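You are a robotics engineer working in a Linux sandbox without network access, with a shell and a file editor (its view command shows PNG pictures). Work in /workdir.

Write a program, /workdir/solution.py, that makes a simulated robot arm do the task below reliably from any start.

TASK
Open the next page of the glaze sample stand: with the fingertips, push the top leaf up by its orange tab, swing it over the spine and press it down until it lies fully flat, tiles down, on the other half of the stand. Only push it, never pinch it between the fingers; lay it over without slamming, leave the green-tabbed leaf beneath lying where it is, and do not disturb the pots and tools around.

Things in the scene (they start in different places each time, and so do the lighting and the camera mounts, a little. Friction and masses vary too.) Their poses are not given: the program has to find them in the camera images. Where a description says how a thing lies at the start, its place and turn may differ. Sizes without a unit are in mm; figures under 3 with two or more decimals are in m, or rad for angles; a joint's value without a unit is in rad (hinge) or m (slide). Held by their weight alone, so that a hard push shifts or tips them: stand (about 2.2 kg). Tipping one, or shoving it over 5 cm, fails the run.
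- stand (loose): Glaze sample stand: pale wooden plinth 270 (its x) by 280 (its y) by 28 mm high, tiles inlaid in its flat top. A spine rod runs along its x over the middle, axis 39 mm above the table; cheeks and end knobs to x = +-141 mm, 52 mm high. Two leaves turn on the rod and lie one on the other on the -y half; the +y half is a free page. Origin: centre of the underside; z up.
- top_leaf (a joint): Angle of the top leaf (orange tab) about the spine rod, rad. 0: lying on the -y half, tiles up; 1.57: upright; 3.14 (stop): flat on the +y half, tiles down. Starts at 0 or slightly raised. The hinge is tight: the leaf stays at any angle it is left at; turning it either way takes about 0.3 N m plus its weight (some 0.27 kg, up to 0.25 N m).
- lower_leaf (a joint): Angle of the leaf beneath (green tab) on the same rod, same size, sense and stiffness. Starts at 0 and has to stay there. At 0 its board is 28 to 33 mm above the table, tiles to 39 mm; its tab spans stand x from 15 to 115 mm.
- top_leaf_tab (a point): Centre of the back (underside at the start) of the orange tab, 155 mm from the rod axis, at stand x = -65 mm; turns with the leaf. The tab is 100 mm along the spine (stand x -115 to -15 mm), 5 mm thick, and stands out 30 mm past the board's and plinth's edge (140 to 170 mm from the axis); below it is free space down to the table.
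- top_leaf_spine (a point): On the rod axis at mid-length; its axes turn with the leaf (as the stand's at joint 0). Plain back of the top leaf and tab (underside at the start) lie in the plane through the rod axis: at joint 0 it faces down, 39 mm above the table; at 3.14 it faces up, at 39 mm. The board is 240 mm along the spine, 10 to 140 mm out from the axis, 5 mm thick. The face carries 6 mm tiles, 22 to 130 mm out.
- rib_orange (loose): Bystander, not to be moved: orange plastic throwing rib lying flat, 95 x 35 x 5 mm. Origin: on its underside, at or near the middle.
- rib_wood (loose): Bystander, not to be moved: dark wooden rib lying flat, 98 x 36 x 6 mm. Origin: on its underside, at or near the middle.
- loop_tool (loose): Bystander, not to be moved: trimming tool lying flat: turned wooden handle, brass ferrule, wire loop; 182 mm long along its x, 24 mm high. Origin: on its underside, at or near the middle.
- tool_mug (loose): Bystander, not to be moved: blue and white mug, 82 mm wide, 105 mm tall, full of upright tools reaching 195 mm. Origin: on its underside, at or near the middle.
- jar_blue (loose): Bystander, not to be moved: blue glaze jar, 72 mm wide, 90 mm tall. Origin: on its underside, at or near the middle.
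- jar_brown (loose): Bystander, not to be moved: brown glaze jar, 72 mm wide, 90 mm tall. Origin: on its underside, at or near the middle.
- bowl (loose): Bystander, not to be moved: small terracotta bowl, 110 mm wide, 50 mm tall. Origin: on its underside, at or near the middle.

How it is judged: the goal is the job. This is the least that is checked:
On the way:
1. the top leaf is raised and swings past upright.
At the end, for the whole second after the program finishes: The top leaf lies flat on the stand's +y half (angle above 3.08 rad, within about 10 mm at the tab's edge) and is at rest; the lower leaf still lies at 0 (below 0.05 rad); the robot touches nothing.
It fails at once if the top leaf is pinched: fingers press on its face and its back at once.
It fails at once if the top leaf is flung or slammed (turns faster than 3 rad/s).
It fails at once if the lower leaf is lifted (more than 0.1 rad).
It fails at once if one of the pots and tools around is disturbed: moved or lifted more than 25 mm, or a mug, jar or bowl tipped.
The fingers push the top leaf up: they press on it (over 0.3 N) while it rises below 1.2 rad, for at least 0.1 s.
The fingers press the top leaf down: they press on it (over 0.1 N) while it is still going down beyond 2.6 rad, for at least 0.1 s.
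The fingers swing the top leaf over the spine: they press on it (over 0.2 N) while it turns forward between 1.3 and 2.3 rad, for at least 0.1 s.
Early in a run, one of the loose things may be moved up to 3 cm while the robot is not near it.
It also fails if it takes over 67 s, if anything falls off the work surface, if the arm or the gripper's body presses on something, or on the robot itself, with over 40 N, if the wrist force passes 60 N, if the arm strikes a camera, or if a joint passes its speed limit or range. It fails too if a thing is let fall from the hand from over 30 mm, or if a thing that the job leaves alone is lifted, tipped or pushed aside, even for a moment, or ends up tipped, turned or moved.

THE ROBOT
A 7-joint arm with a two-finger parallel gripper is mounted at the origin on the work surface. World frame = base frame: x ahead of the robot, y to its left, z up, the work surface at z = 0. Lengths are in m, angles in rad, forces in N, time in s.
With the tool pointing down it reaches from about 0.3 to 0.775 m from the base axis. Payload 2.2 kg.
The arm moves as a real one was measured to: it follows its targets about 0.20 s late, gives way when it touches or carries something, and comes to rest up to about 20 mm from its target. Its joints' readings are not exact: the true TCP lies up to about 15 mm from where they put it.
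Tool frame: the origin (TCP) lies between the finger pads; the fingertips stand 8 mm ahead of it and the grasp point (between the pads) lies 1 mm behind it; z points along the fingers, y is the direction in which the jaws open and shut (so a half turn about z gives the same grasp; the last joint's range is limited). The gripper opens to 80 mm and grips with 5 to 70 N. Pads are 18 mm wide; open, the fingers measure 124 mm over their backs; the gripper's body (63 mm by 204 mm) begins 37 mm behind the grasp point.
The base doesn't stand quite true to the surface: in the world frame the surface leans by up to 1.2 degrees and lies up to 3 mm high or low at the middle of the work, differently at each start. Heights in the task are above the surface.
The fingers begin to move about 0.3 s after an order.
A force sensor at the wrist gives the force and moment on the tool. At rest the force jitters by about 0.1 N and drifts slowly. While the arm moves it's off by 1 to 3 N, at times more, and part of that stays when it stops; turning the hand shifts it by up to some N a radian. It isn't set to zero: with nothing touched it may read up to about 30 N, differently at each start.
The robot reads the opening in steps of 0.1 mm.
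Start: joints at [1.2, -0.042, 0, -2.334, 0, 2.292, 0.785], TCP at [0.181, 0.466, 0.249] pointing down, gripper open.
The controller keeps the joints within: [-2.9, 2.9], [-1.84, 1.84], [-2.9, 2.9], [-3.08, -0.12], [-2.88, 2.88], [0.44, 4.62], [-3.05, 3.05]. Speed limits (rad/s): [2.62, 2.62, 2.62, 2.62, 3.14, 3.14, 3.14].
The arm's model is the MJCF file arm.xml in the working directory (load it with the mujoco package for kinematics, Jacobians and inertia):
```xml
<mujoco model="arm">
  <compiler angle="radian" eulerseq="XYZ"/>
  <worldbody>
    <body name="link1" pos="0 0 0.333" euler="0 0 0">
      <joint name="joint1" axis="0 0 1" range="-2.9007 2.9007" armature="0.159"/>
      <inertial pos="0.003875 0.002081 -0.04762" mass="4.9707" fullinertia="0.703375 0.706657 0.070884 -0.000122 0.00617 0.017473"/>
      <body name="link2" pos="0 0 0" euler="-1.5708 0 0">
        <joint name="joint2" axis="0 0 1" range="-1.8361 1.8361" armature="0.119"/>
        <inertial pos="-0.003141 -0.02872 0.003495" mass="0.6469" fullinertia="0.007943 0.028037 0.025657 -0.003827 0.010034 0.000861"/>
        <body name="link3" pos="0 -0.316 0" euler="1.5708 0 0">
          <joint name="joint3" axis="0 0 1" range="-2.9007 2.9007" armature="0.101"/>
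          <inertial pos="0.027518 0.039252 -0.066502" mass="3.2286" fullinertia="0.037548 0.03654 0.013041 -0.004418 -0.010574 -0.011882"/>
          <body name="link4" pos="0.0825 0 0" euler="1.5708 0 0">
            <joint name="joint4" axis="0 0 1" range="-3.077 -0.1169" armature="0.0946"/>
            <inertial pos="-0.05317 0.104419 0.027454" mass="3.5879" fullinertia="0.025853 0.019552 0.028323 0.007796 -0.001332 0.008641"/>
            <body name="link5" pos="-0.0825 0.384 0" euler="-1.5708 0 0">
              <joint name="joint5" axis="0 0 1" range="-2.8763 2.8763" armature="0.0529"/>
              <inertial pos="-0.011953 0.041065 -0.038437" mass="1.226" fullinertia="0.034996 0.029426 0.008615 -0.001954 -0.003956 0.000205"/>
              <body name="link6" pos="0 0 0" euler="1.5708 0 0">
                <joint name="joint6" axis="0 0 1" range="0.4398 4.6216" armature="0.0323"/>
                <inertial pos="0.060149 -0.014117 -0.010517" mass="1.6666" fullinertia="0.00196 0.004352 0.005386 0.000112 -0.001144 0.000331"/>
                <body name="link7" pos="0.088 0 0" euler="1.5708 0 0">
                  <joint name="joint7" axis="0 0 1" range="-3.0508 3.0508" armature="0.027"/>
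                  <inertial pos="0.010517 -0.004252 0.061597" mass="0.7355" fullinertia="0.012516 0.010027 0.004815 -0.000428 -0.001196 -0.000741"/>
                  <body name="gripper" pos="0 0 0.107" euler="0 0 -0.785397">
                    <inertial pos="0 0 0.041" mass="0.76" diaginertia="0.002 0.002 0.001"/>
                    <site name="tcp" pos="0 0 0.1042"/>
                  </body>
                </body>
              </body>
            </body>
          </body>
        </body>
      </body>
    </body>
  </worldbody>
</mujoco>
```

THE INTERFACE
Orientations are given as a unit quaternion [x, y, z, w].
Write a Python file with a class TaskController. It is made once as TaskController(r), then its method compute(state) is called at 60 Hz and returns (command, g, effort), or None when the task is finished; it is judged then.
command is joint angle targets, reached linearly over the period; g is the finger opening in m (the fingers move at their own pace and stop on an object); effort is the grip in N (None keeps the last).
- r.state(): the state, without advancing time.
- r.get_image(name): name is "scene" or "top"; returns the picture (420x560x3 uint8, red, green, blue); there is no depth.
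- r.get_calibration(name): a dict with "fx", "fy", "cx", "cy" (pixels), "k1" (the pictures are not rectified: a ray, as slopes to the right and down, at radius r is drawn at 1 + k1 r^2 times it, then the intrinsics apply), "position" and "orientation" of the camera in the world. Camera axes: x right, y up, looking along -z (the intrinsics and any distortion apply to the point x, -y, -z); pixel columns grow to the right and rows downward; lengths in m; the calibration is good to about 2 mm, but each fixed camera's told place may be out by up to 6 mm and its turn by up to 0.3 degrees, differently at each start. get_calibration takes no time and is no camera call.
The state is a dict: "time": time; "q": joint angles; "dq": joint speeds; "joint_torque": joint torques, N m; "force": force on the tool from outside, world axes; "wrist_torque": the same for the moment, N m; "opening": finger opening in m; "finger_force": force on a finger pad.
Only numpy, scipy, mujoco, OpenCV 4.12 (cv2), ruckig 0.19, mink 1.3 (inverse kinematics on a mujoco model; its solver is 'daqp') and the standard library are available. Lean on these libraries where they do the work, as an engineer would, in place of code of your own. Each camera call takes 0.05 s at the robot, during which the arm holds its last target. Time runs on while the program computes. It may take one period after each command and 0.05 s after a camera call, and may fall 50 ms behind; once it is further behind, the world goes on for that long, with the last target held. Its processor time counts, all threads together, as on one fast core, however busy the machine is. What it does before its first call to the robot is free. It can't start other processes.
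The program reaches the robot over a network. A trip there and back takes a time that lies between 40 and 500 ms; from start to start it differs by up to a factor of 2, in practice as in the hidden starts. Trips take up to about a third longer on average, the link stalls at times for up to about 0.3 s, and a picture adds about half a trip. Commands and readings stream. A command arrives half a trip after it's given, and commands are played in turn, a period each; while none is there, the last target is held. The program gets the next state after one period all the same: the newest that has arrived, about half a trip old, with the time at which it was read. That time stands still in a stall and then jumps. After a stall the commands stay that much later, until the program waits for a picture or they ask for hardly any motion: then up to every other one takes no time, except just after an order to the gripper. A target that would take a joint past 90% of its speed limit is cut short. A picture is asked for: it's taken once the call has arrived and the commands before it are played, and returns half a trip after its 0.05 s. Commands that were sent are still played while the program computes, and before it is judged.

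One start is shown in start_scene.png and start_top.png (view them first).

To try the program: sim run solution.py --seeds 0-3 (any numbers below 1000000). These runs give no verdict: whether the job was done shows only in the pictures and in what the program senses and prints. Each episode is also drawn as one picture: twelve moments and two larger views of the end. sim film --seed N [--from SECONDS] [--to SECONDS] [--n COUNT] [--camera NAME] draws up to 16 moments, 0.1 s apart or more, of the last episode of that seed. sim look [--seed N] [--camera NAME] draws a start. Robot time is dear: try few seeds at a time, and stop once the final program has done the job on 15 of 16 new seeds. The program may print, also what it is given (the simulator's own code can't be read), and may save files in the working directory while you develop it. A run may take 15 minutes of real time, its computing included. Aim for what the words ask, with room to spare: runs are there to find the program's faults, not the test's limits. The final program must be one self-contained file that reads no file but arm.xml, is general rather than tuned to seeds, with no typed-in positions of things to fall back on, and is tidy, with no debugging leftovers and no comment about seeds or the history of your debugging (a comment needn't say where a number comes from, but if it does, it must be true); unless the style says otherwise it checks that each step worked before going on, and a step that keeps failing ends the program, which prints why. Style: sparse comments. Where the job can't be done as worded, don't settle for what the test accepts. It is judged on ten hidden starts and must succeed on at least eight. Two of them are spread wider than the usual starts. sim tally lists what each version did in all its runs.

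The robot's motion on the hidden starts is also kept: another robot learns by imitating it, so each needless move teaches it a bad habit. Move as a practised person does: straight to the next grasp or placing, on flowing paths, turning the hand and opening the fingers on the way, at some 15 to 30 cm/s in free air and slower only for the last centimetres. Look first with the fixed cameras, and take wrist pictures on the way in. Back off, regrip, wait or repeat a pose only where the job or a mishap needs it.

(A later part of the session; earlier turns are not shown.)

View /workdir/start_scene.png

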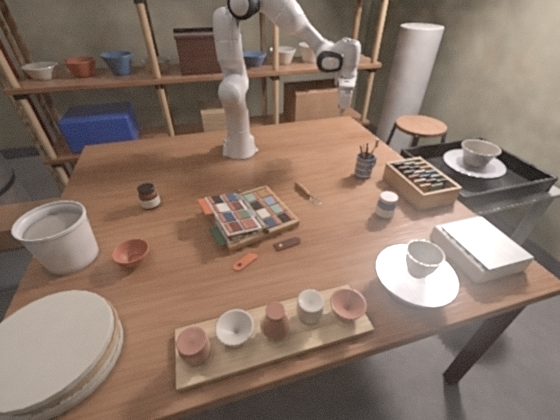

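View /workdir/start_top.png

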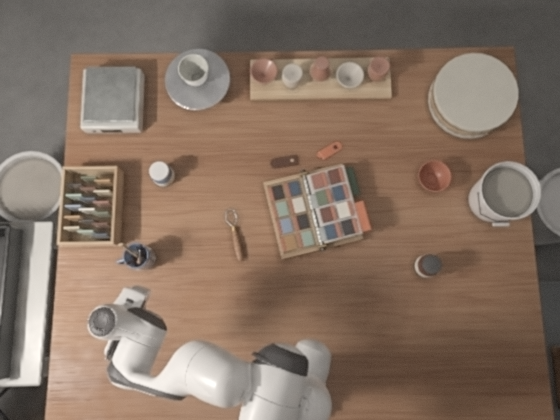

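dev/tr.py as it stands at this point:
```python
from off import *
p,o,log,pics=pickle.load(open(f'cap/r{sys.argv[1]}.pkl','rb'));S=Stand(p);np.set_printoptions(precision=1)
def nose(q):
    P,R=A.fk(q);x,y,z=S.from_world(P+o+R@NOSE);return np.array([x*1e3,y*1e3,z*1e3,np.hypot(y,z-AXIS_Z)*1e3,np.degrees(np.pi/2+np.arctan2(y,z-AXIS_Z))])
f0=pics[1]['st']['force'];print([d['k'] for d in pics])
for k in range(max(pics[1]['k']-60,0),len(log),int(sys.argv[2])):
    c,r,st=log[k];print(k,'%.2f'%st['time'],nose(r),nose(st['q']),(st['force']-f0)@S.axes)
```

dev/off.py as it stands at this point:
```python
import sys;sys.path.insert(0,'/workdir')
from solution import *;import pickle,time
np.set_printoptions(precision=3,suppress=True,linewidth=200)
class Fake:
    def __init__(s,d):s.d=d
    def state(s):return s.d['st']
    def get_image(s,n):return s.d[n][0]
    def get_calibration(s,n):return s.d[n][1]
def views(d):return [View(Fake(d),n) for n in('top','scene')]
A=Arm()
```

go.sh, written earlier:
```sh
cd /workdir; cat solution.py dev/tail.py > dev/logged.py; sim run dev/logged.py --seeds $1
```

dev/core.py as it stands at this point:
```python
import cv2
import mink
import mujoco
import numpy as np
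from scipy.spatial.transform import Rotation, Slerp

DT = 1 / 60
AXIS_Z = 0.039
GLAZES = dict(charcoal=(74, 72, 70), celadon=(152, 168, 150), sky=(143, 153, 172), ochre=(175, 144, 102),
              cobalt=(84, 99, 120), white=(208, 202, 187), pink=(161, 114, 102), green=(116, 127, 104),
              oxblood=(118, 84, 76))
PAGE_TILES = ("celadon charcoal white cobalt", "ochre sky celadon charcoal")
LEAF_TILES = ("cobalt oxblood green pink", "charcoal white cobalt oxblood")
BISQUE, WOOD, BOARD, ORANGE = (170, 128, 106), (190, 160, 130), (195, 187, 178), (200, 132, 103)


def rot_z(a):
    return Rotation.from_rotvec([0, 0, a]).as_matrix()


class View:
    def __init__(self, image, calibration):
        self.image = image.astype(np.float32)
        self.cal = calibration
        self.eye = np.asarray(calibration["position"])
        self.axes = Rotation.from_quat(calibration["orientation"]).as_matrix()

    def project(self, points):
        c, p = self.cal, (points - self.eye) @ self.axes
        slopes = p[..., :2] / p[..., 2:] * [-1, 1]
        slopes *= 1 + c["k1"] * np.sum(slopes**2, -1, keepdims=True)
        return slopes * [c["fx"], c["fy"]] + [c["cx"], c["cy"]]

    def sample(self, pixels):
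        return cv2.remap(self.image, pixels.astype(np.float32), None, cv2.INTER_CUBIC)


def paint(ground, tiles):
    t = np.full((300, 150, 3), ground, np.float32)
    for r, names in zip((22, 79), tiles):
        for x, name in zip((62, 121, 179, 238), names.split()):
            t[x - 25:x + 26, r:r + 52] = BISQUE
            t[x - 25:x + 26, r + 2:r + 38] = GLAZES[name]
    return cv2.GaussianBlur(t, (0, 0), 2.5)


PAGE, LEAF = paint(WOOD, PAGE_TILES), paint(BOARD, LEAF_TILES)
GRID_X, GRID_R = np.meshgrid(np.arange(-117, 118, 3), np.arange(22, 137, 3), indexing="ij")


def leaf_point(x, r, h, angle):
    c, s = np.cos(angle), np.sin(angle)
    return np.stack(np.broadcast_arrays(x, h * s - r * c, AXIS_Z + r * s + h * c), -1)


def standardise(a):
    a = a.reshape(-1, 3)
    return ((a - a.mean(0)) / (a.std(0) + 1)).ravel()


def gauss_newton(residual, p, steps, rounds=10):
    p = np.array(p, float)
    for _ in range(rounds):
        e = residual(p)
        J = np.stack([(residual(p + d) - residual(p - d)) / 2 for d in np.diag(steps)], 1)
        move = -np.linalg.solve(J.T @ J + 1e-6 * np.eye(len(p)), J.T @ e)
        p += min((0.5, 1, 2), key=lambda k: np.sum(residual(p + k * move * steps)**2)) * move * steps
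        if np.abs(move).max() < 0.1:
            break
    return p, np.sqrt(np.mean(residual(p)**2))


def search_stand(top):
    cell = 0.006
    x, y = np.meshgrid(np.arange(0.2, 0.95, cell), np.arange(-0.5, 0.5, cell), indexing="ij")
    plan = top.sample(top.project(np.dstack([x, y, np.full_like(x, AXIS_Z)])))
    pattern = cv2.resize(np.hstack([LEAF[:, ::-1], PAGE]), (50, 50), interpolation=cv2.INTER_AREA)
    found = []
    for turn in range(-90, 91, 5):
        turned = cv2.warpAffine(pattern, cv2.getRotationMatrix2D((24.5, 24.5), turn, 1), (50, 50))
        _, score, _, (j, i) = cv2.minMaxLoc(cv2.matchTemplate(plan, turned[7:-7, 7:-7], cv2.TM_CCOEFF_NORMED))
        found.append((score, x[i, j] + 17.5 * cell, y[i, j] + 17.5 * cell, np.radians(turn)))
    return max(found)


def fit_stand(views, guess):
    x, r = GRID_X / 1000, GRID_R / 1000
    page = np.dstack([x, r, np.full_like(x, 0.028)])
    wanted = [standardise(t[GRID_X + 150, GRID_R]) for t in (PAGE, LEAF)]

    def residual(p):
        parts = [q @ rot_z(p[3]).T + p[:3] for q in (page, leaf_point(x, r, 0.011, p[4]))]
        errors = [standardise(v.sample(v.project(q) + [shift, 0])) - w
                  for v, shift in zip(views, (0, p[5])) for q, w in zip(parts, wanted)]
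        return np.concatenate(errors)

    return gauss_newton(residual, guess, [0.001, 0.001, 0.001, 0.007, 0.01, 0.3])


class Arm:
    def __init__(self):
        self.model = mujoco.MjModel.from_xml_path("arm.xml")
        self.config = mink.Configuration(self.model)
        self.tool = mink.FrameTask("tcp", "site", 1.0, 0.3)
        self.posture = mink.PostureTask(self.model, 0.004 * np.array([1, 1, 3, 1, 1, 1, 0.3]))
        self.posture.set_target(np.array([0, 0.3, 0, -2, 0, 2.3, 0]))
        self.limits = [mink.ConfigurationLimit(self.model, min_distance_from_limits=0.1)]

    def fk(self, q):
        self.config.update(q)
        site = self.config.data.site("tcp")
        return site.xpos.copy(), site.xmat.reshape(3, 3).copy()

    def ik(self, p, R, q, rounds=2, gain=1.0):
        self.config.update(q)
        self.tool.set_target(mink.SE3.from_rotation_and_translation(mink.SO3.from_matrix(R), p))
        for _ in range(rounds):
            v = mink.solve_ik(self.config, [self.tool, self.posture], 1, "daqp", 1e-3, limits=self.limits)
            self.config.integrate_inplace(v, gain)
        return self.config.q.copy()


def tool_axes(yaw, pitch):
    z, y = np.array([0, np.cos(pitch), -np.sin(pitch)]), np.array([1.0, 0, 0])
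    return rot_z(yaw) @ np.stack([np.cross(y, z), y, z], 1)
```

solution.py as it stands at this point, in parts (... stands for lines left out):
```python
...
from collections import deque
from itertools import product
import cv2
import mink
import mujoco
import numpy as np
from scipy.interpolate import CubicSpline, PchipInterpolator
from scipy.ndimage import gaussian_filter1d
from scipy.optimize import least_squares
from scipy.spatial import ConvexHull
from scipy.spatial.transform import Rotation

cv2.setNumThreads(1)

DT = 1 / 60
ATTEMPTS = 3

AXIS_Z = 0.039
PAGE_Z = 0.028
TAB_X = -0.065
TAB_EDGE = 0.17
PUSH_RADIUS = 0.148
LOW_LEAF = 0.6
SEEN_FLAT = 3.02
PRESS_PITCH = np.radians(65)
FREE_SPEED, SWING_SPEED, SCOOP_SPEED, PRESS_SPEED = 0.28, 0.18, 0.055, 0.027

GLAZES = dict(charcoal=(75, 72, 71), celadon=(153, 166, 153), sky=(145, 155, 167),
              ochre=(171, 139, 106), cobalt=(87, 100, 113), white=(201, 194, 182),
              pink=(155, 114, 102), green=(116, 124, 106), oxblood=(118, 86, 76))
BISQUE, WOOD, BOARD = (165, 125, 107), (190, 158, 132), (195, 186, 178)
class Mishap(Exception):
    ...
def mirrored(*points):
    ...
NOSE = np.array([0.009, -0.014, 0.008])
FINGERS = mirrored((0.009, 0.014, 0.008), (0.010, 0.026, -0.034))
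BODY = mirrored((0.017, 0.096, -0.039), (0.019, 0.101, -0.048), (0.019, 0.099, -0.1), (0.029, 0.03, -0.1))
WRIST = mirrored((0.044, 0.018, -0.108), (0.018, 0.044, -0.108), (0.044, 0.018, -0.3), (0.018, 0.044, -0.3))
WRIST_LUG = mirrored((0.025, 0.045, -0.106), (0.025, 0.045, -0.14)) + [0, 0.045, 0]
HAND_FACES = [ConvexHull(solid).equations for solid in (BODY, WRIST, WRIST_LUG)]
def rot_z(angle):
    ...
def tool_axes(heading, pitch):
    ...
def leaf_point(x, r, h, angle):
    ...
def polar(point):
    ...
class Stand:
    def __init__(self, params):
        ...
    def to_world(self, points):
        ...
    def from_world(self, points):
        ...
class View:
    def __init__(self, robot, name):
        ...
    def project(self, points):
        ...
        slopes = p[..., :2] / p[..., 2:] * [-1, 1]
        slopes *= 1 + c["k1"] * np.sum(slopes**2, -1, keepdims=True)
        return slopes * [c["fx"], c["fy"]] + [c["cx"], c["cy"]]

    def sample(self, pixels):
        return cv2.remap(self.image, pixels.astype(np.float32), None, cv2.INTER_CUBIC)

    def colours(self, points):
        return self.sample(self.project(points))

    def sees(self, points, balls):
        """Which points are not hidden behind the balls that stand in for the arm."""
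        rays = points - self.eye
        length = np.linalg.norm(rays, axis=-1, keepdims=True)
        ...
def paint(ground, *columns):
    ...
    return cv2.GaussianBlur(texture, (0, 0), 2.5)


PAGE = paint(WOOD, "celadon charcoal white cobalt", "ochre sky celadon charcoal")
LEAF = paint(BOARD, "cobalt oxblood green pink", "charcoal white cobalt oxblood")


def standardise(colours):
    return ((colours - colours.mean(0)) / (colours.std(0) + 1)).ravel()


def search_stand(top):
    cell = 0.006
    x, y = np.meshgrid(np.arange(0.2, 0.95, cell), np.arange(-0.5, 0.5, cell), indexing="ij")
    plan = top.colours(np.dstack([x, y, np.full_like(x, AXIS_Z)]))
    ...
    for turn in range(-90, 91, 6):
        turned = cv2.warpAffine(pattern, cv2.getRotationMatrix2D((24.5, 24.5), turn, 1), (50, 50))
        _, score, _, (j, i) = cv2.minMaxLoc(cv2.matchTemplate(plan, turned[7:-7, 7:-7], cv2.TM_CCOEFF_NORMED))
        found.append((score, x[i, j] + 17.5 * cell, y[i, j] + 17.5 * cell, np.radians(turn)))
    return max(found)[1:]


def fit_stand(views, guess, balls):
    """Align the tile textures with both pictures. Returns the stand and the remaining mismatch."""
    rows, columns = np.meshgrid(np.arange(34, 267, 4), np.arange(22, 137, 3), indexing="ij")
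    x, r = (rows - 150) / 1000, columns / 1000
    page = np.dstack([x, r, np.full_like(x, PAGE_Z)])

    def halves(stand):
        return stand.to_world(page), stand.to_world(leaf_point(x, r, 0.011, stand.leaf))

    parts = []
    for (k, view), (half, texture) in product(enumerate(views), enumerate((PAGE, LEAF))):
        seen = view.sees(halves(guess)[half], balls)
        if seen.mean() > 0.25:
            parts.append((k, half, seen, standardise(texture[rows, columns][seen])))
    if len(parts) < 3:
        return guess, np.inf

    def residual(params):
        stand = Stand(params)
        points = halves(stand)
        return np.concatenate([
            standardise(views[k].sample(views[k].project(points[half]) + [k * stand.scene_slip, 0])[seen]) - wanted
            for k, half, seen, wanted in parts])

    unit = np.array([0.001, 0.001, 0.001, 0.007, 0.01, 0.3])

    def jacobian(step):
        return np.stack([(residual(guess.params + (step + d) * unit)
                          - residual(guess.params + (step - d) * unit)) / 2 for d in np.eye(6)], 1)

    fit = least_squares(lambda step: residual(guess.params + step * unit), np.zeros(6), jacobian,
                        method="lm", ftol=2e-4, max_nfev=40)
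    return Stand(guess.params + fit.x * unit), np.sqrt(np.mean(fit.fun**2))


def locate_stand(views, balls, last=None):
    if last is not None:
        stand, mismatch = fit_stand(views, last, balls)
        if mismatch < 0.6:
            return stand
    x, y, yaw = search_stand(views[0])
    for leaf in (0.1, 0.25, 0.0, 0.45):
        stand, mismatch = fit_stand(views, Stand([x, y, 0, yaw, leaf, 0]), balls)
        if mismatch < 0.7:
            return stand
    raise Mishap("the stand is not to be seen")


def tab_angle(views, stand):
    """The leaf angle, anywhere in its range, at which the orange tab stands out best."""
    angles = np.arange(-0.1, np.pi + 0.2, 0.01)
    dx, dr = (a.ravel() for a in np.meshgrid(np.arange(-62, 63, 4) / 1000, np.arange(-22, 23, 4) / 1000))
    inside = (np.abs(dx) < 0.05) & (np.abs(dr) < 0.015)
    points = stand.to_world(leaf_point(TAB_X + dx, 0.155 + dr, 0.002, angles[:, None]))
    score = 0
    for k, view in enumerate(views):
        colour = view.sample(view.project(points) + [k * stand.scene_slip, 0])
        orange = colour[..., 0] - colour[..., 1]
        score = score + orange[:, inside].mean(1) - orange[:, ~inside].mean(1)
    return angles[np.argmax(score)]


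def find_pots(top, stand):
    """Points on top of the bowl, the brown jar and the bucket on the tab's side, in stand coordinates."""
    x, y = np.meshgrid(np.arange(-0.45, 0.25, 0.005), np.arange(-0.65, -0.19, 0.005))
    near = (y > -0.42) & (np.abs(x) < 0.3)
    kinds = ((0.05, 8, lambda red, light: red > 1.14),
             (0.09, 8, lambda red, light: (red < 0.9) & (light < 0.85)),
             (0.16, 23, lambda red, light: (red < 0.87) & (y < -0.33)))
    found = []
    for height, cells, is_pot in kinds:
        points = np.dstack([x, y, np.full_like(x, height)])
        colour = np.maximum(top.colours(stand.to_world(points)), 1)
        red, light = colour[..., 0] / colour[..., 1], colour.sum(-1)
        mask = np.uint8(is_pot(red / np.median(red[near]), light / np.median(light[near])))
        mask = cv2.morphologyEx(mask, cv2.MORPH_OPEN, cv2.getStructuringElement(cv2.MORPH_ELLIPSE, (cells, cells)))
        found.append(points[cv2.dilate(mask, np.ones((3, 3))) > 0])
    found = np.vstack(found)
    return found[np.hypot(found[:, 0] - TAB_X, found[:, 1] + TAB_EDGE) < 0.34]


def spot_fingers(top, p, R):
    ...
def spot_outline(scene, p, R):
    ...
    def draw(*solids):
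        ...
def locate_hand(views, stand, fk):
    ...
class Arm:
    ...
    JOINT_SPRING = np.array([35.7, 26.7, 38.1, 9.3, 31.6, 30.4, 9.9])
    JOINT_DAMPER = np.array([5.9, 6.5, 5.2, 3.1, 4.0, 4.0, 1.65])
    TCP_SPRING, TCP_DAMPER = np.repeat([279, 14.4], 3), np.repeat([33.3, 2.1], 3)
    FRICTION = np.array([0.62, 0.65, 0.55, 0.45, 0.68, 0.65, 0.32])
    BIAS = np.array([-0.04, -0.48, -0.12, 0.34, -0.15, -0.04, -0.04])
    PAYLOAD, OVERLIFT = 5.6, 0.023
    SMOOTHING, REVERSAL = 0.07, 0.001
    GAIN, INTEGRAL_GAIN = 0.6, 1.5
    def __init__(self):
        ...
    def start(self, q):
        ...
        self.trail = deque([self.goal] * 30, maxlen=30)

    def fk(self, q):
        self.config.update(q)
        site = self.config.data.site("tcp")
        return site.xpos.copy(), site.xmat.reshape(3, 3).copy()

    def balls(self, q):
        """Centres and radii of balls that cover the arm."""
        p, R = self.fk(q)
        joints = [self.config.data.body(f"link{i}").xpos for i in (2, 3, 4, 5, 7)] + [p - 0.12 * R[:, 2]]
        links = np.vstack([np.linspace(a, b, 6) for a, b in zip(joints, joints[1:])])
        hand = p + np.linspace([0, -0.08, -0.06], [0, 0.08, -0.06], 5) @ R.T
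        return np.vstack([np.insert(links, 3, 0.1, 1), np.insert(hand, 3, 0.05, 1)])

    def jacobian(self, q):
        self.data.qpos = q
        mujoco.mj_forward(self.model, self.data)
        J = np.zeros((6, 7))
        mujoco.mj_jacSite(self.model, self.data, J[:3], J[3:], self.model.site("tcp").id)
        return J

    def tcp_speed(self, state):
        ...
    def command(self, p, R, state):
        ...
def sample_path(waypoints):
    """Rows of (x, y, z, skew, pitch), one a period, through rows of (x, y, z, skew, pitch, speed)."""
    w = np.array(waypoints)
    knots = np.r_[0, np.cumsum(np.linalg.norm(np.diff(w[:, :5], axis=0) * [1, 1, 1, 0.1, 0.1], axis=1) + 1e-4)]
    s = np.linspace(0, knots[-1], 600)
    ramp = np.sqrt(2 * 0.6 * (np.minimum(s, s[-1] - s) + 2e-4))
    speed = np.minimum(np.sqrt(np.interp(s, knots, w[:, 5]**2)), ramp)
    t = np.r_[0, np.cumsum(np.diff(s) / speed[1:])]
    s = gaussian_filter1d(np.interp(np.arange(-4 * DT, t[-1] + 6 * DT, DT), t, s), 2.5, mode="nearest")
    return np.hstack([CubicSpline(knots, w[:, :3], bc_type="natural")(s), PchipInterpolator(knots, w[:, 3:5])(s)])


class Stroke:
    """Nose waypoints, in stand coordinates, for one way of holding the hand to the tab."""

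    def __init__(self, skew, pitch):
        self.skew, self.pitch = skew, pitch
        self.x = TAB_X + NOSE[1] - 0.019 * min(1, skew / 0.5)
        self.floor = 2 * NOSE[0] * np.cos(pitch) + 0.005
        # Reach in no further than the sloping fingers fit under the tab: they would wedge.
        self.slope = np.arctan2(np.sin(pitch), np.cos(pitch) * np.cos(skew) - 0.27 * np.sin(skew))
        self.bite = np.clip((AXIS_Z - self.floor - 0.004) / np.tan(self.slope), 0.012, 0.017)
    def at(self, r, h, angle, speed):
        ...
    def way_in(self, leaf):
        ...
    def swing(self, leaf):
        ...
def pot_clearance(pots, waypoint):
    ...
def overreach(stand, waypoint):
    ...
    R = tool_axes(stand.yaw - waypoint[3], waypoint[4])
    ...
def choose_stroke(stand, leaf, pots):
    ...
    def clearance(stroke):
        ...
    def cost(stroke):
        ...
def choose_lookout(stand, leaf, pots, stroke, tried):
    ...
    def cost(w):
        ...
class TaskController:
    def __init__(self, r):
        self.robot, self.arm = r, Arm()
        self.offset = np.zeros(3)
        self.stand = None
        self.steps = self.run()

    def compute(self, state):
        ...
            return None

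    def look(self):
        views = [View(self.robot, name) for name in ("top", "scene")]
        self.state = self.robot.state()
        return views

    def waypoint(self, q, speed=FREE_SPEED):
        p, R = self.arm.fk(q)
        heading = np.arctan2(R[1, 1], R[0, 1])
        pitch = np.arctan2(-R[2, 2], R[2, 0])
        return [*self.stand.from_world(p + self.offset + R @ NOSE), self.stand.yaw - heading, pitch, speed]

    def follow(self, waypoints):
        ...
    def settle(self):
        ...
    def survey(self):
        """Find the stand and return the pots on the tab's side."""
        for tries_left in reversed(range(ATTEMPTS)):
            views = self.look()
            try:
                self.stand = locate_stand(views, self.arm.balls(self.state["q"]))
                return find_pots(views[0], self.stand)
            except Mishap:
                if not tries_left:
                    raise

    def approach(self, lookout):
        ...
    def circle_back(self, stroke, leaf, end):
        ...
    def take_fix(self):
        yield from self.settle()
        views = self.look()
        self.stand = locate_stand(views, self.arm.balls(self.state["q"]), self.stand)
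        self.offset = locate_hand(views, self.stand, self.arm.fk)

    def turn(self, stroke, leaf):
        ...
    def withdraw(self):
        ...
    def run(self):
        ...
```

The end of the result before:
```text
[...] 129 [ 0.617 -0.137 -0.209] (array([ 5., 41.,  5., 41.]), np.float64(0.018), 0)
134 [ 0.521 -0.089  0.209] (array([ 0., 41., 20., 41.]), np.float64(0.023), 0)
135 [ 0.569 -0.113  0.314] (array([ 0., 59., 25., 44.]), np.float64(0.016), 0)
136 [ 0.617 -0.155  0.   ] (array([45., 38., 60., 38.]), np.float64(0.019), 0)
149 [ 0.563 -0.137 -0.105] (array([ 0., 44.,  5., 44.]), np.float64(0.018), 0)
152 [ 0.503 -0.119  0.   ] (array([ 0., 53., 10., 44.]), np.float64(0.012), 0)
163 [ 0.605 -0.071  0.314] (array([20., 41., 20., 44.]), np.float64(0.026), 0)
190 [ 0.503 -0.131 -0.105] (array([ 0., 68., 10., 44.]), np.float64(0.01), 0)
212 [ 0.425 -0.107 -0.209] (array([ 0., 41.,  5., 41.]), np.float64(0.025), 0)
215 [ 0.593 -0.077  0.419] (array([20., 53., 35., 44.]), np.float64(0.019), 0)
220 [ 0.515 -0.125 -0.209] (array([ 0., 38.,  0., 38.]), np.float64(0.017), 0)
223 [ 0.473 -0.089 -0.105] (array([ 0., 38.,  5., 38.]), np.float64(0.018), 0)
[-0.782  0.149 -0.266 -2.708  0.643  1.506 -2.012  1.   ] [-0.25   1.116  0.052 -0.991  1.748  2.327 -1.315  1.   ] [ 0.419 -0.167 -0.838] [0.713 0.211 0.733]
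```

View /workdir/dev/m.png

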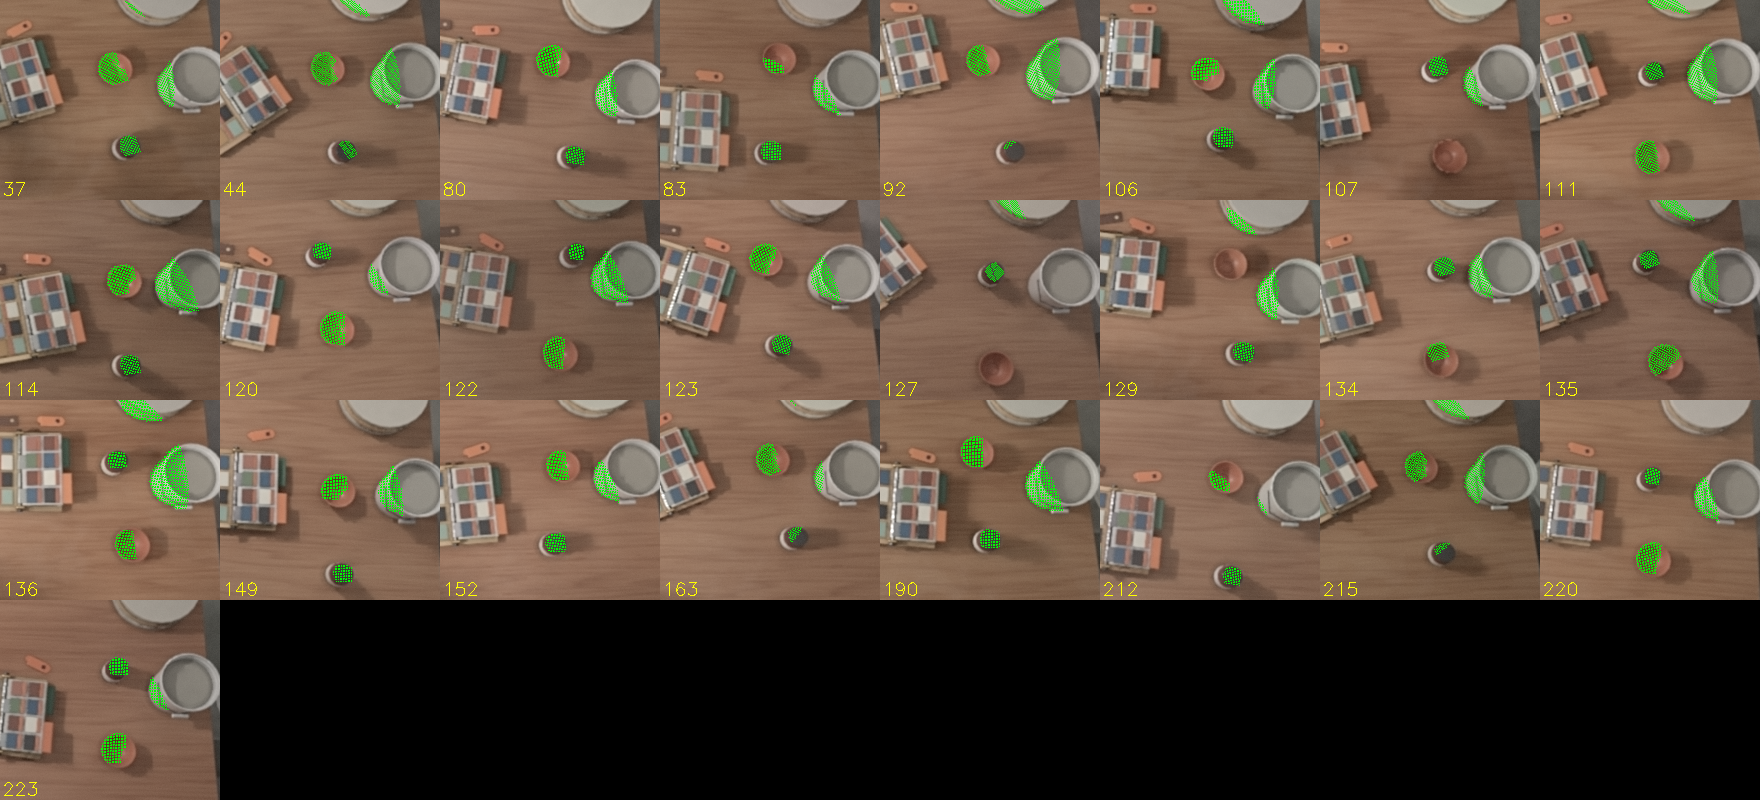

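```bash
cd /workdir; python - <<'E'
s=open('solution.py').read()
def cut(a,b,new=''):
    global s
    i=s.index(a);j=s.index(b,i);s=s[:i]+new+s[j:]
cut('\n    def sees(','\n\ndef paint')
cut('    def balls(','    def jacobian(self, q)')
cut('def fit_stand','    unit = ','''def fit_stand(views, guess):
    """Align the tile textures with both pictures. Returns the stand and the remaining mismatch."""
    rows, columns = np.meshgrid(np.arange(34, 267, 4), np.arange(22, 137, 3), indexing="ij")
    x, r = (rows - 150) / 1000, columns / 1000
    page = np.dstack([x, r, np.full_like(x, PAGE_Z)])
    wanted = [standardise(texture[rows, columns]) for texture in (PAGE, LEAF)]

    def residual(params):
        stand = Stand(params)
        halves = [stand.to_world(half) for half in (page, leaf_point(x, r, TILE_TOP, stand.leaf))]
        return np.concatenate([standardise(view.colours(half, slip)) - texture
                               for view, slip in zip(views, (0, stand.scene_slip))
                               for half, texture in zip(halves, wanted)])

''')
s=s.replace("""def standardise(colours):
""","""def standardise(colours):
    colours = colours.reshape(-1, 3)
""")
s=s.replace("""    def colours(self, points):
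        return self.sample(self.project(points))""","""    def colours(self, points, slip=0):
        return self.sample(self.project(points) + [slip, 0])""")
s=s.replace("""    for k, view in enumerate(views):
        colour = view.sample(view.project(points) + [k * stand.scene_slip, 0])""","""    for view, slip in zip(views, (0, stand.scene_slip)):
        colour = view.colours(points, slip)""")
s=s.replace("locate_stand(views, balls, last","locate_stand(views, last").replace("last, balls)","last)").replace("0]), balls)","0]))").replace(', self.arm.balls(self.state["q"])','')
s=s.replace("PAGE_Z = 0.028\n","PAGE_Z = 0.028\nTILE_TOP = 0.011\n")
s=s.replace("LOW_LEAF = 0.6\n","LOW_LEAF = 0.6  # up to this angle the leaf is approached from beside the stand\n")
s=s.replace("SEEN_FLAT = 3.02\n","SEEN_FLAT = 3.02  # the picture only confirms that the stop that was felt is the leaf's\n")
s=s.replace('''    """Nose waypoints, in stand coordinates, for one way of holding the hand to the tab."""''','''    """Nose waypoints, in stand coordinates, for one way of holding the hand to the tab.

    Skew turns the hand from square to the tab towards its near end; pitch dips the fingers.
    """''')
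s=s.replace("def waypoint(self, q, speed=FREE_SPEED):","def waypoint(self, q):").replace("self.stand.yaw - heading, pitch, speed]","self.stand.yaw - heading, pitch, FREE_SPEED]")
s=s.replace("        self.stand = None\n","        self.stand = self.state = self.target = None\n")
s=s.replace("    knots = np.r_[0, np.cumsum(np.linalg.norm(np.diff(w[:, :5], axis=0) * [1, 1, 1, 0.1, 0.1], axis=1) + 1e-4)]","    lengths = np.linalg.norm(np.diff(w[:, :5], axis=0) * [1, 1, 1, 0.1, 0.1], axis=1)\n    knots = np.r_[0, np.cumsum(lengths + 1e-4)]")
s=s.replace("        mask = cv2.morphologyEx(mask, cv2.MORPH_OPEN, cv2.getStructuringElement(cv2.MORPH_ELLIPSE, (cells, cells)))","        disc = cv2.getStructuringElement(cv2.MORPH_ELLIPSE, (cells, cells))\n        mask = cv2.morphologyEx(mask, cv2.MORPH_OPEN, disc)")
s=s.replace("    kinds = (","    # Height, least width in cells, and colour relative to the table's.\n    kinds = (")
open('solution.py','w').write(s)
E
grep -n "balls\|sees" solution.py; for s in 230 144 8 114; do bash dev/go.sh $s; done
```

```text
seed 230: ran (13.21 s, 0.32 s of it while the program computed)
  peaks (forces smoothed over 0.04 s; joint_speed as a share of its limit): {'wrist_N': 9.36, 'joint_speed': 0.38}
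  printed:
    stand [ 0.6367  0.0037  0.0008  0.7428  0.0709 -1.6915] 0.47
    stroke [60. 38.] clear 0.085
    lookout [60. 44.] 0.106
    stand [ 0.6367  0.0038  0.0009  0.743   0.0701 -1.6809] 0.48
    fingers 0.93 outline 0.96 [-2.   -1.25] hand [0.0073 0.0148 0.004 ]
    The leaf is pressed to its stop and seen at 3.16 rad.
    id 139328
seed 230 drawn, picture: /workdir/pics/film_23_230.png
1 run
seed 144: ran (12.59 s, 0.43 s of it while the program computed)
  peaks (forces smoothed over 0.04 s; joint_speed as a share of its limit): {'wrist_N': 10.13, 'joint_speed': 0.42}
  printed:
    stand [ 0.5061 -0.1527 -0.0136 -0.764   0.0522  2.521 ] 0.41
    stroke [ 0. 38.] clear 0.039
    lookout [ 0. 38.] 0.103
    stand [ 0.5061 -0.1527 -0.0136 -0.764   0.0522  2.521 ] 0.41
    fingers 0.96 outline 0.96 [2.75 2.  ] hand [-0.0056  0.0026 -0.0092]
    The leaf is pressed to its stop and seen at 3.12 rad.
    id 202745
seed 144 drawn, picture: /workdir/pics/film_24_144.png
1 run
seed 8: ran (30.14 s, 0.51 s of it while the program computed)
  peaks (forces smoothed over 0.04 s; joint_speed as a share of its limit): {'wrist_N': 16.09, 'joint_speed': 0.58}
  printed:
    stand [ 0.4464  0.1987 -0.0079  0.662   0.1476  1.1532] 0.51
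    stroke [ 0. 38.] clear 1.0
    lookout [15. 38.] 0.117
    stand [ 0.4465  0.1988 -0.0079  0.6614  0.1468  1.1263] 0.52
    fingers 0.91 outline 0.9 [0.5 2. ] hand [ 0.0014  0.0048 -0.0078]
    Not done: the leaf is not flat; the leaf is seen at 0.73 rad.
    Not done: the leaf is not flat; the leaf is seen at 0.73 rad.
    Not done: the leaf is not flat; the leaf is seen at 0.73 rad.
    Giving up: 3 attempts failed.
    id 212088
seed 8 drawn, picture: /workdir/pics/film_25_8.png
1 run
seed 114: ran (13.52 s, 0.47 s of it while the program computed)
  peaks (forces smoothed over 0.04 s; joint_speed as a share of its limit): {'wrist_N': 14.4, 'joint_speed': 0.33}
  printed:
    stand [ 0.4469 -0.1652  0.0022  0.1854  0.1331  3.5015] 0.4
    stroke [ 0. 44.] clear 0.016
    lookout [35. 44.] 0.115
    stand [ 0.4469 -0.1652  0.0022  0.1849  0.1324  3.5008] 0.42
    fingers 0.93 outline 0.89 [ 3.75 -0.75] hand [ 0.0006 -0.0011  0.003 ]
    The leaf is pressed to its stop and seen at 3.14 rad.
    id 185820
seed 114 drawn, picture: /workdir/pics/film_26_114.png
1 run
```

```bash
cd /workdir/dev; python tr.py 212088 12 | head -42
```

View /workdir/pics/film_25_8.png

```text
[0, 229, 607, 1093, 1583]
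169 3.41 [ -74.7 -202.5  111.8  215.2   19.8] [ -73.6 -149.2  169.   197.9   41.1] [-0.3 -0.6  0.8]
181 3.61 [ -74.9 -205.2  109.3  216.9   18.9] [ -72.4 -176.   140.4  203.2   29.9] [-0.4 -0.1  0.5]
193 3.81 [ -74.9 -205.2  109.3  216.9   18.9] [ -71.4 -193.8  117.2  209.    22. ] [ 0.3 -1.1 -1.1]
205 4.01 [ -74.9 -205.2  109.3  216.9   18.9] [ -73.  -199.8  111.   212.3   19.8] [ 0.  -0.  -0.2]
217 4.21 [ -74.9 -205.2  109.3  216.9   18.9] [ -75.8 -203.3  111.8  215.9   19.7] [-0.4  0.  -0.3]
229 4.88 [ -74.9 -205.2  109.3  216.9   18.9] [ -75.2 -202.6  111.5  215.2   19.7] [0. 0. 0.]
241 5.16 [ -76.  -200.6  104.2  210.9   18. ] [ -75.  -202.7  110.9  215.1   19.5] [-0.1 -0.1  0.1]
253 5.36 [ -78.8 -189.2   83.2  194.3   13.2] [ -75.  -201.9  106.8  213.    18.6] [-1.3 -1.1  0.4]
265 5.56 [ -79.3 -185.    57.   185.9    5.6] [ -75.6 -190.2   87.6  196.3   14.3] [ 1.2 -0.2  0.1]
277 5.76 [ -79.1 -179.6   39.3  179.6    0.1] [ -81.6 -185.1   61.5  186.4    6.9] [ 0.1 -0.4 -0.5]
289 5.96 [ -79.  -170.7   34.   170.8   -1.7] [ -82.1 -182.6   43.9  182.7    1.5] [ 0.4 -1.  -0.4]
301 6.16 [ -79.  -159.8   36.9  159.9   -0.7] [ -79.6 -172.8   36.8  172.8   -0.7] [ 0.8 -0.7 -0. ]
313 6.36 [ -79.  -152.3   45.1  152.5    2.3] [ -79.6 -161.2   36.   161.2   -1.1] [ 1.  -0.3 -0.6]
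325 6.56 [ -79.  -150.9   57.5  152.     7. ] [ -81.  -154.    43.5  154.1    1.7] [ 0.5 -0.2 -0.6]
337 6.76 [ -79.  -149.9   72.6  153.7   12.6] [ -79.7 -153.3   55.7  154.2    6.2] [ 0.9 -0.2 -0.1]
349 6.96 [ -79.  -144.2   90.6  153.1   19.7] [ -78.8 -151.8   67.   154.4   10.5] [-0.1 -1.7 -3.1]
361 7.16 [ -79.  -133.6  112.5  152.5   28.8] [ -78.8 -147.8   81.7  153.9   16.1] [ 0.6 -2.2 -3.2]
373 7.36 [ -79.  -115.   137.3  151.3   40.5] [ -78.8 -139.3  103.3  153.4   24.8] [ 0.6 -2.2 -3.4]
385 7.56 [-79.  -87.8 160.1 149.6  54.1] [ -78.6 -123.4  129.4  153.    36.2] [ 0.7 -3.9 -1.5]
397 7.76 [-79.  -56.  176.  148.   67.8] [-78.2 -98.3 156.  152.8  50. ] [ 1.  -4.5  0.8]
409 7.96 [-79.  -22.  185.4 148.   81.5] [-77.7 -66.8 175.  151.5  63.8] [ 0.  -4.2  1.7]
421 8.16 [-79.   13.1 186.4 148.   95.1] [-77.2 -30.1 185.  149.1  78.3] [ 0.1 -3.9  2.2]
433 8.36 [-79.   47.5 179.2 148.  108.7] [-76.7   6.4 186.9 148.   92.5] [ 1.4 -2.5  2.6]
445 8.56 [-79.   79.3 164.  148.  122.4] [-76.4  42.1 180.7 147.9 106.6] [ 1.7 -1.5  2.4]
457 8.76 [-79.  106.7 141.6 148.  136.1] [-77.4  74.4 165.9 147.2 120.4] [ 2.2 -0.7  2.5]
469 8.96 [-79.  127.7 114.1 148.1 149.5] [-79.  101.4 145.6 147.2 133.6] [ 2.  -2.5  2.5]
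481 9.16 [-79.  138.5  90.3 147.7 159.7] [-78.5 123.8 118.9 147.4 147.2] [ 1.  -1.1  2.3]
493 9.36 [-79.  143.9  73.  147.9 166.7] [-80.  136.2  93.1 146.5 158.3] [ 1.9 -0.2  2.5]
505 9.55 [-79.  147.3  62.3 149.1 171. ] [-81.6 141.3  75.3 145.9 165.6] [ 0.9 -0.9  1.7]
517 9.76 [-79.  148.3  56.4 149.4 173.3] [-81.9 145.   63.3 147.  170.5] [ 0.8 -1.8  1.9]
529 9.96 [-79.  148.6  51.1 149.1 175.3] [-81.9 147.3  57.1 148.5 173. ] [ 0.6 -1.9  2.1]
541 10.16 [-79.  148.4  45.7 148.5 177.4] [-81.6 148.3  51.6 148.8 175.1] [ 0.  -1.5  2. ]
553 10.36 [-79.1 148.2  44.9 148.3 177.7] [-81.2 148.3  49.3 148.6 176. ] [-6.  -2.3 11.2]
565 10.56 [-80.5 147.   64.6 149.2 170.1] [-81.2 148.2  49.2 148.6 176.1] [-6.1 -2.  11.5]
577 10.76 [-82.  140.3 101.7 153.7 155.9] [-81.3 147.   56.7 148.  173.1] [ 0.3 -0.6 -0.3]
589 10.96 [-81.7 128.8 135.4 160.9 143.2] [-79.9 142.8  87.  150.7 161.4] [-0.   0.2  0.8]
601 11.02 [-81.4 123.5 148.9 165.3 138.3] [-79.2 140.2  98.3 152.2 157.1] [ 1.  -0.3  0.7]
613 11.81 [-81.3 124.4 151.2 167.6 138. ] [-82.6 125.4 142.7 162.7 140.4] [ 0.4 -0.9  0.9]
625 12.01 [-80.4 136.6 173.  191.4 135.6] [-81.4 126.3 145.2 165.  140. ] [ 0.2 -1.1  0.1]
637 12.21 [-79.1 147.5 211.7 227.2 130.5] [-78.5 135.2 164.8 184.7 137.1] [ 0.3 -0.7  0.1]
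649 12.41 [-78.8 123.5 240.  235.9 121.6] [-77.  147.3 203.2 220.6 131.9] [0.1 0.  1.1]
Exception ignored on flushing sys.stdout:
BrokenPipeError: [Errno 32] Broken pipe
```

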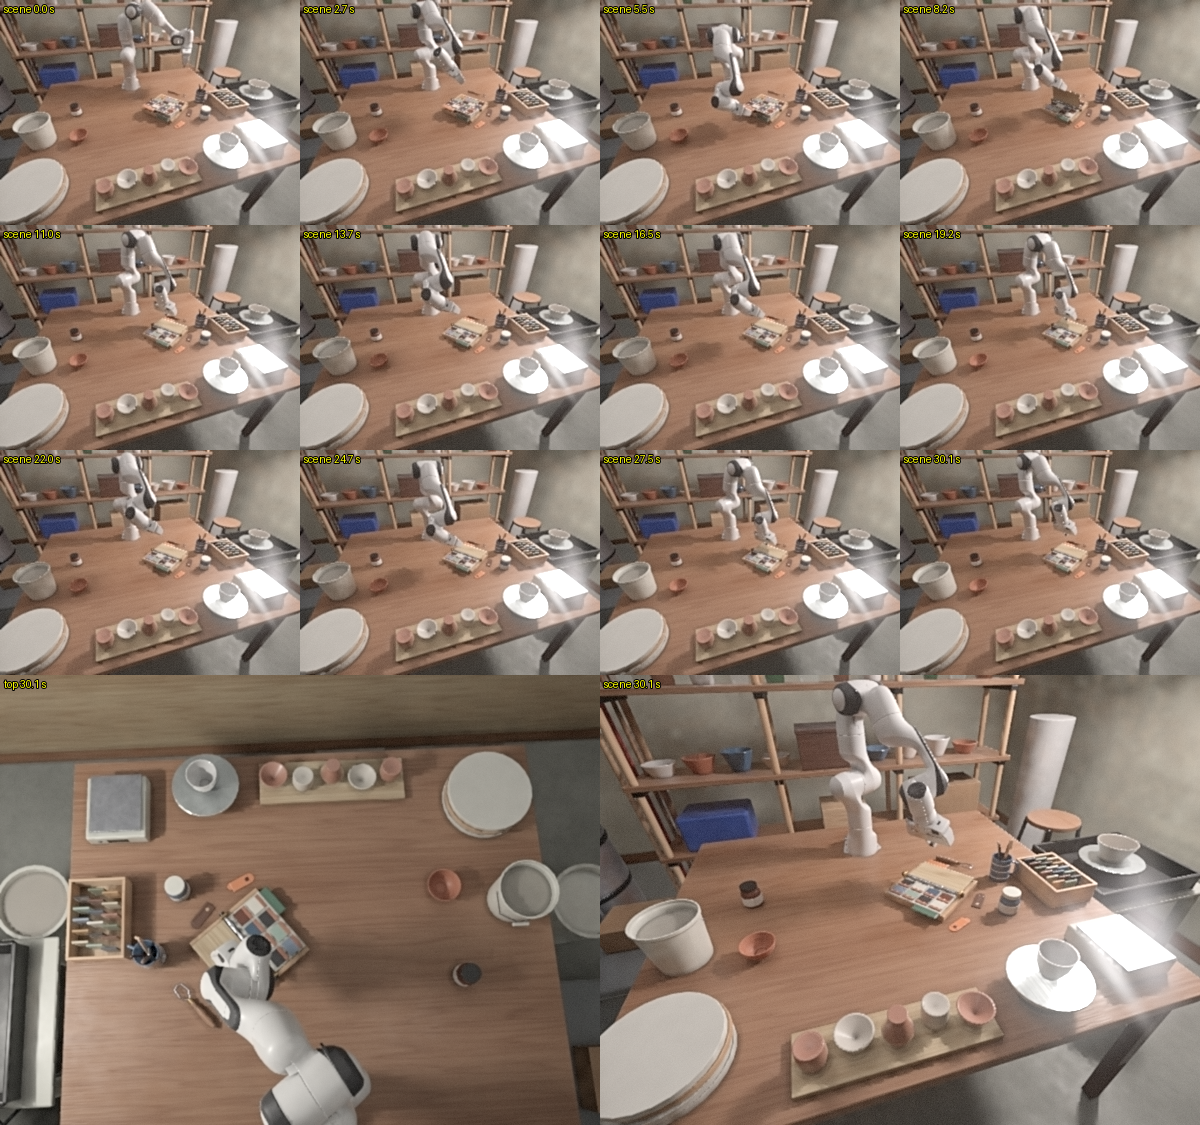

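```bash
cd /workdir/dev; cat > v12.py <<'E'
from off import *;import glob
def curves(views,stand,mode):
    angles = np.arange(-0.1, np.pi + 0.2, 0.01)
    dx, dr = (a.ravel() for a in np.meshgrid(np.arange(-62, 63, 4) / 1000, np.arange(-22, 23, 4) / 1000))
    inside = (np.abs(dx) < 0.05) & (np.abs(dr) < 0.015)
    points = stand.to_world(leaf_point(TAB_X + dx, 0.155 + dr, 0.002, angles[:, None]))
    around=np.linspace(0,2*np.pi,200)[None];table=stand.to_world(np.dstack([.25*np.cos(around),.25*np.sin(around),0*around]));score=0
    f=[lambda c:c[...,0]-c[...,1],lambda c:(c[...,0]-c[...,1])/(abs(c[...,1])+30),lambda c:(c[...,0]-c[...,2])][mode]
    for view, slip in zip(views, (0, stand.scene_slip)):
        o=np.clip(f(view.colours(points, slip))/np.median(f(view.colours(table))),1,1.6)
        score = score + o[:, inside].mean(1) - o[:, ~inside].mean(1)
    i=score.argmax();return np.array([angles[i],score[i],score[abs(angles-angles[i])>.3].max()])
np.set_printoptions(precision=2)
for f in sorted(glob.glob('cap/r*.pkl')):
    p,o,log,pics=pickle.load(open(f,'rb'));S=Stand(p)
    for i,d in enumerate(pics):
        if i in(1,len(pics)-1) or len(pics)>3 and i: print(f,i,round(p[4],2),*[curves(views(d),S,m) for m in range(3)])
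E
python v12.py
```

```text
cap/r133117.pkl 1 0.04 [0.09 0.97 0.46] [0.09 0.62 0.34] [0.09 0.86 0.4 ]
cap/r133117.pkl 2 0.04 [3.13 0.39 0.02] [3.12 0.22 0.03] [3.14 0.29 0.03]
cap/r139328.pkl 1 0.07 [0.1  0.78 0.4 ] [0.04 0.43 0.27] [0.1  0.67 0.35]
cap/r139328.pkl 2 0.07 [3.14 0.3  0.  ] [3.12 0.2  0.05] [3.15 0.27 0.  ]
cap/r151544.pkl 1 -0.01 [0.03 0.85 0.37] [0.11 0.5  0.2 ] [0.03 0.76 0.32]
cap/r151544.pkl 2 -0.01 [3.1  0.49 0.01] [3.04 0.24 0.02] [3.11 0.44 0.01]
cap/r152521.pkl 1 0.03 [0.08 0.86 0.39] [0.13 0.62 0.2 ] [0.09 0.69 0.3 ]
cap/r152521.pkl 2 0.03 [3.11 0.36 0.03] [3.05 0.21 0.05] [3.11 0.33 0.01]
cap/r172446.pkl 1 0.09 [0.14 0.91 0.14] [0.04 0.52 0.26] [0.13 0.77 0.15]
cap/r172446.pkl 2 0.09 [3.11 0.37 0.03] [3.07 0.27 0.03] [3.11 0.32 0.03]
cap/r177229.pkl 1 0.04 [0.08 0.94 0.5 ] [0.13 0.54 0.32] [0.08 0.86 0.44]
cap/r177229.pkl 2 0.04 [3.12 0.48 0.01] [3.09 0.39 0.06] [3.13 0.4  0.01]
cap/r185587.pkl 1 0.13 [0.19 0.86 0.08] [0.25 0.38 0.19] [0.19 0.79 0.05]
cap/r185587.pkl 2 0.13 [3.09 0.39 0.01] [3.03 0.24 0.1 ] [3.09 0.36 0.02]
cap/r185820.pkl 1 0.13 [0.15 0.95 0.39] [0.2  0.58 0.17] [0.16 0.93 0.37]
cap/r185820.pkl 2 0.13 [3.14 0.51 0.  ] [3.12 0.38 0.02] [3.14 0.46 0.  ]
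cap/r190036.pkl 1 0.12 [0.17 0.92 0.24] [0.2  0.68 0.13] [0.17 0.84 0.19]
cap/r190036.pkl 2 0.12 [0.17 0.93 0.23] [0.2  0.68 0.13] [0.18 0.84 0.17]
cap/r190036.pkl 3 0.12 [0.17 0.92 0.24] [0.2  0.69 0.13] [0.17 0.84 0.19]
cap/r190036.pkl 4 0.12 [1.96 0.18 0.03] [1.93 0.5  0.03] [1.97 0.08 0.01]
cap/r190036.pkl 5 0.12 [3.11 0.36 0.05] [3.14 0.36 0.07] [3.11 0.33 0.04]
cap/r197736.pkl 1 0.03 [0.06 0.84 0.32] [-0.04  0.45  0.19] [0.06 0.77 0.32]
cap/r197736.pkl 2 0.03 [3.08 0.29 0.  ] [3.04 0.22 0.02] [3.1  0.26 0.  ]
cap/r202745.pkl 1 0.05 [0.09 0.85 0.07] [0.16 0.43 0.08] [0.1  0.8  0.06]
cap/r202745.pkl 2 0.05 [3.13 0.37 0.03] [3.18 0.2  0.02] [3.12 0.33 0.03]
cap/r212088.pkl 1 0.15 [0.19 0.79 0.15] [0.11 0.34 0.15] [0.19 0.74 0.15]
cap/r212088.pkl 2 0.15 [3.13 0.27 0.03] [2.99 0.19 0.03] [3.13 0.24 0.02]
cap/r212088.pkl 3 0.15 [3.13 0.28 0.02] [2.99 0.2  0.03] [3.13 0.24 0.02]
cap/r212088.pkl 4 0.15 [3.13 0.28 0.02] [2.99 0.2  0.03] [3.13 0.24 0.02]
```

```bash
cd /workdir; python - <<'E'
s=open('solution.py').read()
s=s.replace("""    score = 0
    for view, slip in zip(views, (0, stand.scene_slip)):
        colour = view.colours(points, slip)
        orange = colour[..., 0] - colour[..., 1]
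""","""    around = np.linspace(0, 2 * np.pi, 200)
    table = stand.to_world(0.25 * np.dstack([np.cos(around), np.sin(around), np.zeros_like(around)]))
    red_less_green = [1, -1, 0]
    score = 0
    for view, slip in zip(views, (0, stand.scene_slip)):
        level = np.median(view.colours(table) @ red_less_green)
        orange = np.clip(view.colours(points, slip) @ red_less_green / level, 1, 1.6)
""")
open('solution.py','w').write(s)
E
sim run solution.py --seeds 500-507
```

```text
seed 500: ran (11.89 s, 0.38 s of it while the program computed)
  peaks (forces smoothed over 0.04 s; joint_speed as a share of its limit): {'wrist_N': 8.46, 'joint_speed': 0.53}
  printed:
    The leaf is pressed to its stop and seen at 3.10 rad.
seed 501: ran (21.1 s, 0.61 s of it while the program computed)
  peaks (forces smoothed over 0.04 s; joint_speed as a share of its limit): {'wrist_N': 11.91, 'joint_speed': 0.53}
  printed:
    Not done: the leaf is not flat; the leaf is seen at 3.02 rad.
    Not done: the leaf is not flat; the leaf is seen at 3.02 rad.
    Not done: the leaf is not flat; the leaf is seen at 3.01 rad.
    Giving up: 3 attempts failed.
seed 502: ran (13.74 s, 0.49 s of it while the program computed)
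  peaks (forces smoothed over 0.04 s; joint_speed as a share of its limit): {'wrist_N': 16.68, 'joint_speed': 0.48}
  printed:
    The leaf is pressed to its stop and seen at 3.11 rad.
seed 503: ran (12.57 s, 0.42 s of it while the program computed)
  peaks (forces smoothed over 0.04 s; joint_speed as a share of its limit): {'wrist_N': 9.42, 'joint_speed': 0.47}
  printed:
    The leaf is pressed to its stop and seen at 3.10 rad.
seed 504: ran (12.37 s, 0.36 s of it while the program computed)
  peaks (forces smoothed over 0.04 s; joint_speed as a share of its limit): {'wrist_N': 8.84, 'joint_speed': 0.44}
  printed:
    The leaf is pressed to its stop and seen at 3.13 rad.
seed 505: ran (12.12 s, 0.35 s of it while the program computed)
  peaks (forces smoothed over 0.04 s; joint_speed as a share of its limit): {'wrist_N': 8.51, 'joint_speed': 0.46}
  printed:
    The leaf is pressed to its stop and seen at 3.10 rad.
seed 506: ran (12.46 s, 0.38 s of it while the program computed)
  peaks (forces smoothed over 0.04 s; joint_speed as a share of its limit): {'wrist_N': 10.77, 'joint_speed': 0.42}
  printed:
    The leaf is pressed to its stop and seen at 3.12 rad.
seed 507: ran (12.45 s, 0.36 s of it while the program computed)
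  peaks (forces smoothed over 0.04 s; joint_speed as a share of its limit): {'wrist_N': 10.41, 'joint_speed': 0.45}
  printed:
    The leaf is pressed to its stop and seen at 3.10 rad.
seed 500 drawn, picture: /workdir/pics/film_34_500.png
seed 501 drawn, picture: /workdir/pics/film_34_501.png
seed 502 drawn, picture: /workdir/pics/film_34_502.png
seed 503 drawn, picture: /workdir/pics/film_34_503.png
seed 504 drawn, picture: /workdir/pics/film_34_504.png
seed 505 drawn, picture: /workdir/pics/film_34_505.png
seed 506 drawn, picture: /workdir/pics/film_34_506.png
seed 507 drawn, picture: /workdir/pics/film_34_507.png
8 run
```

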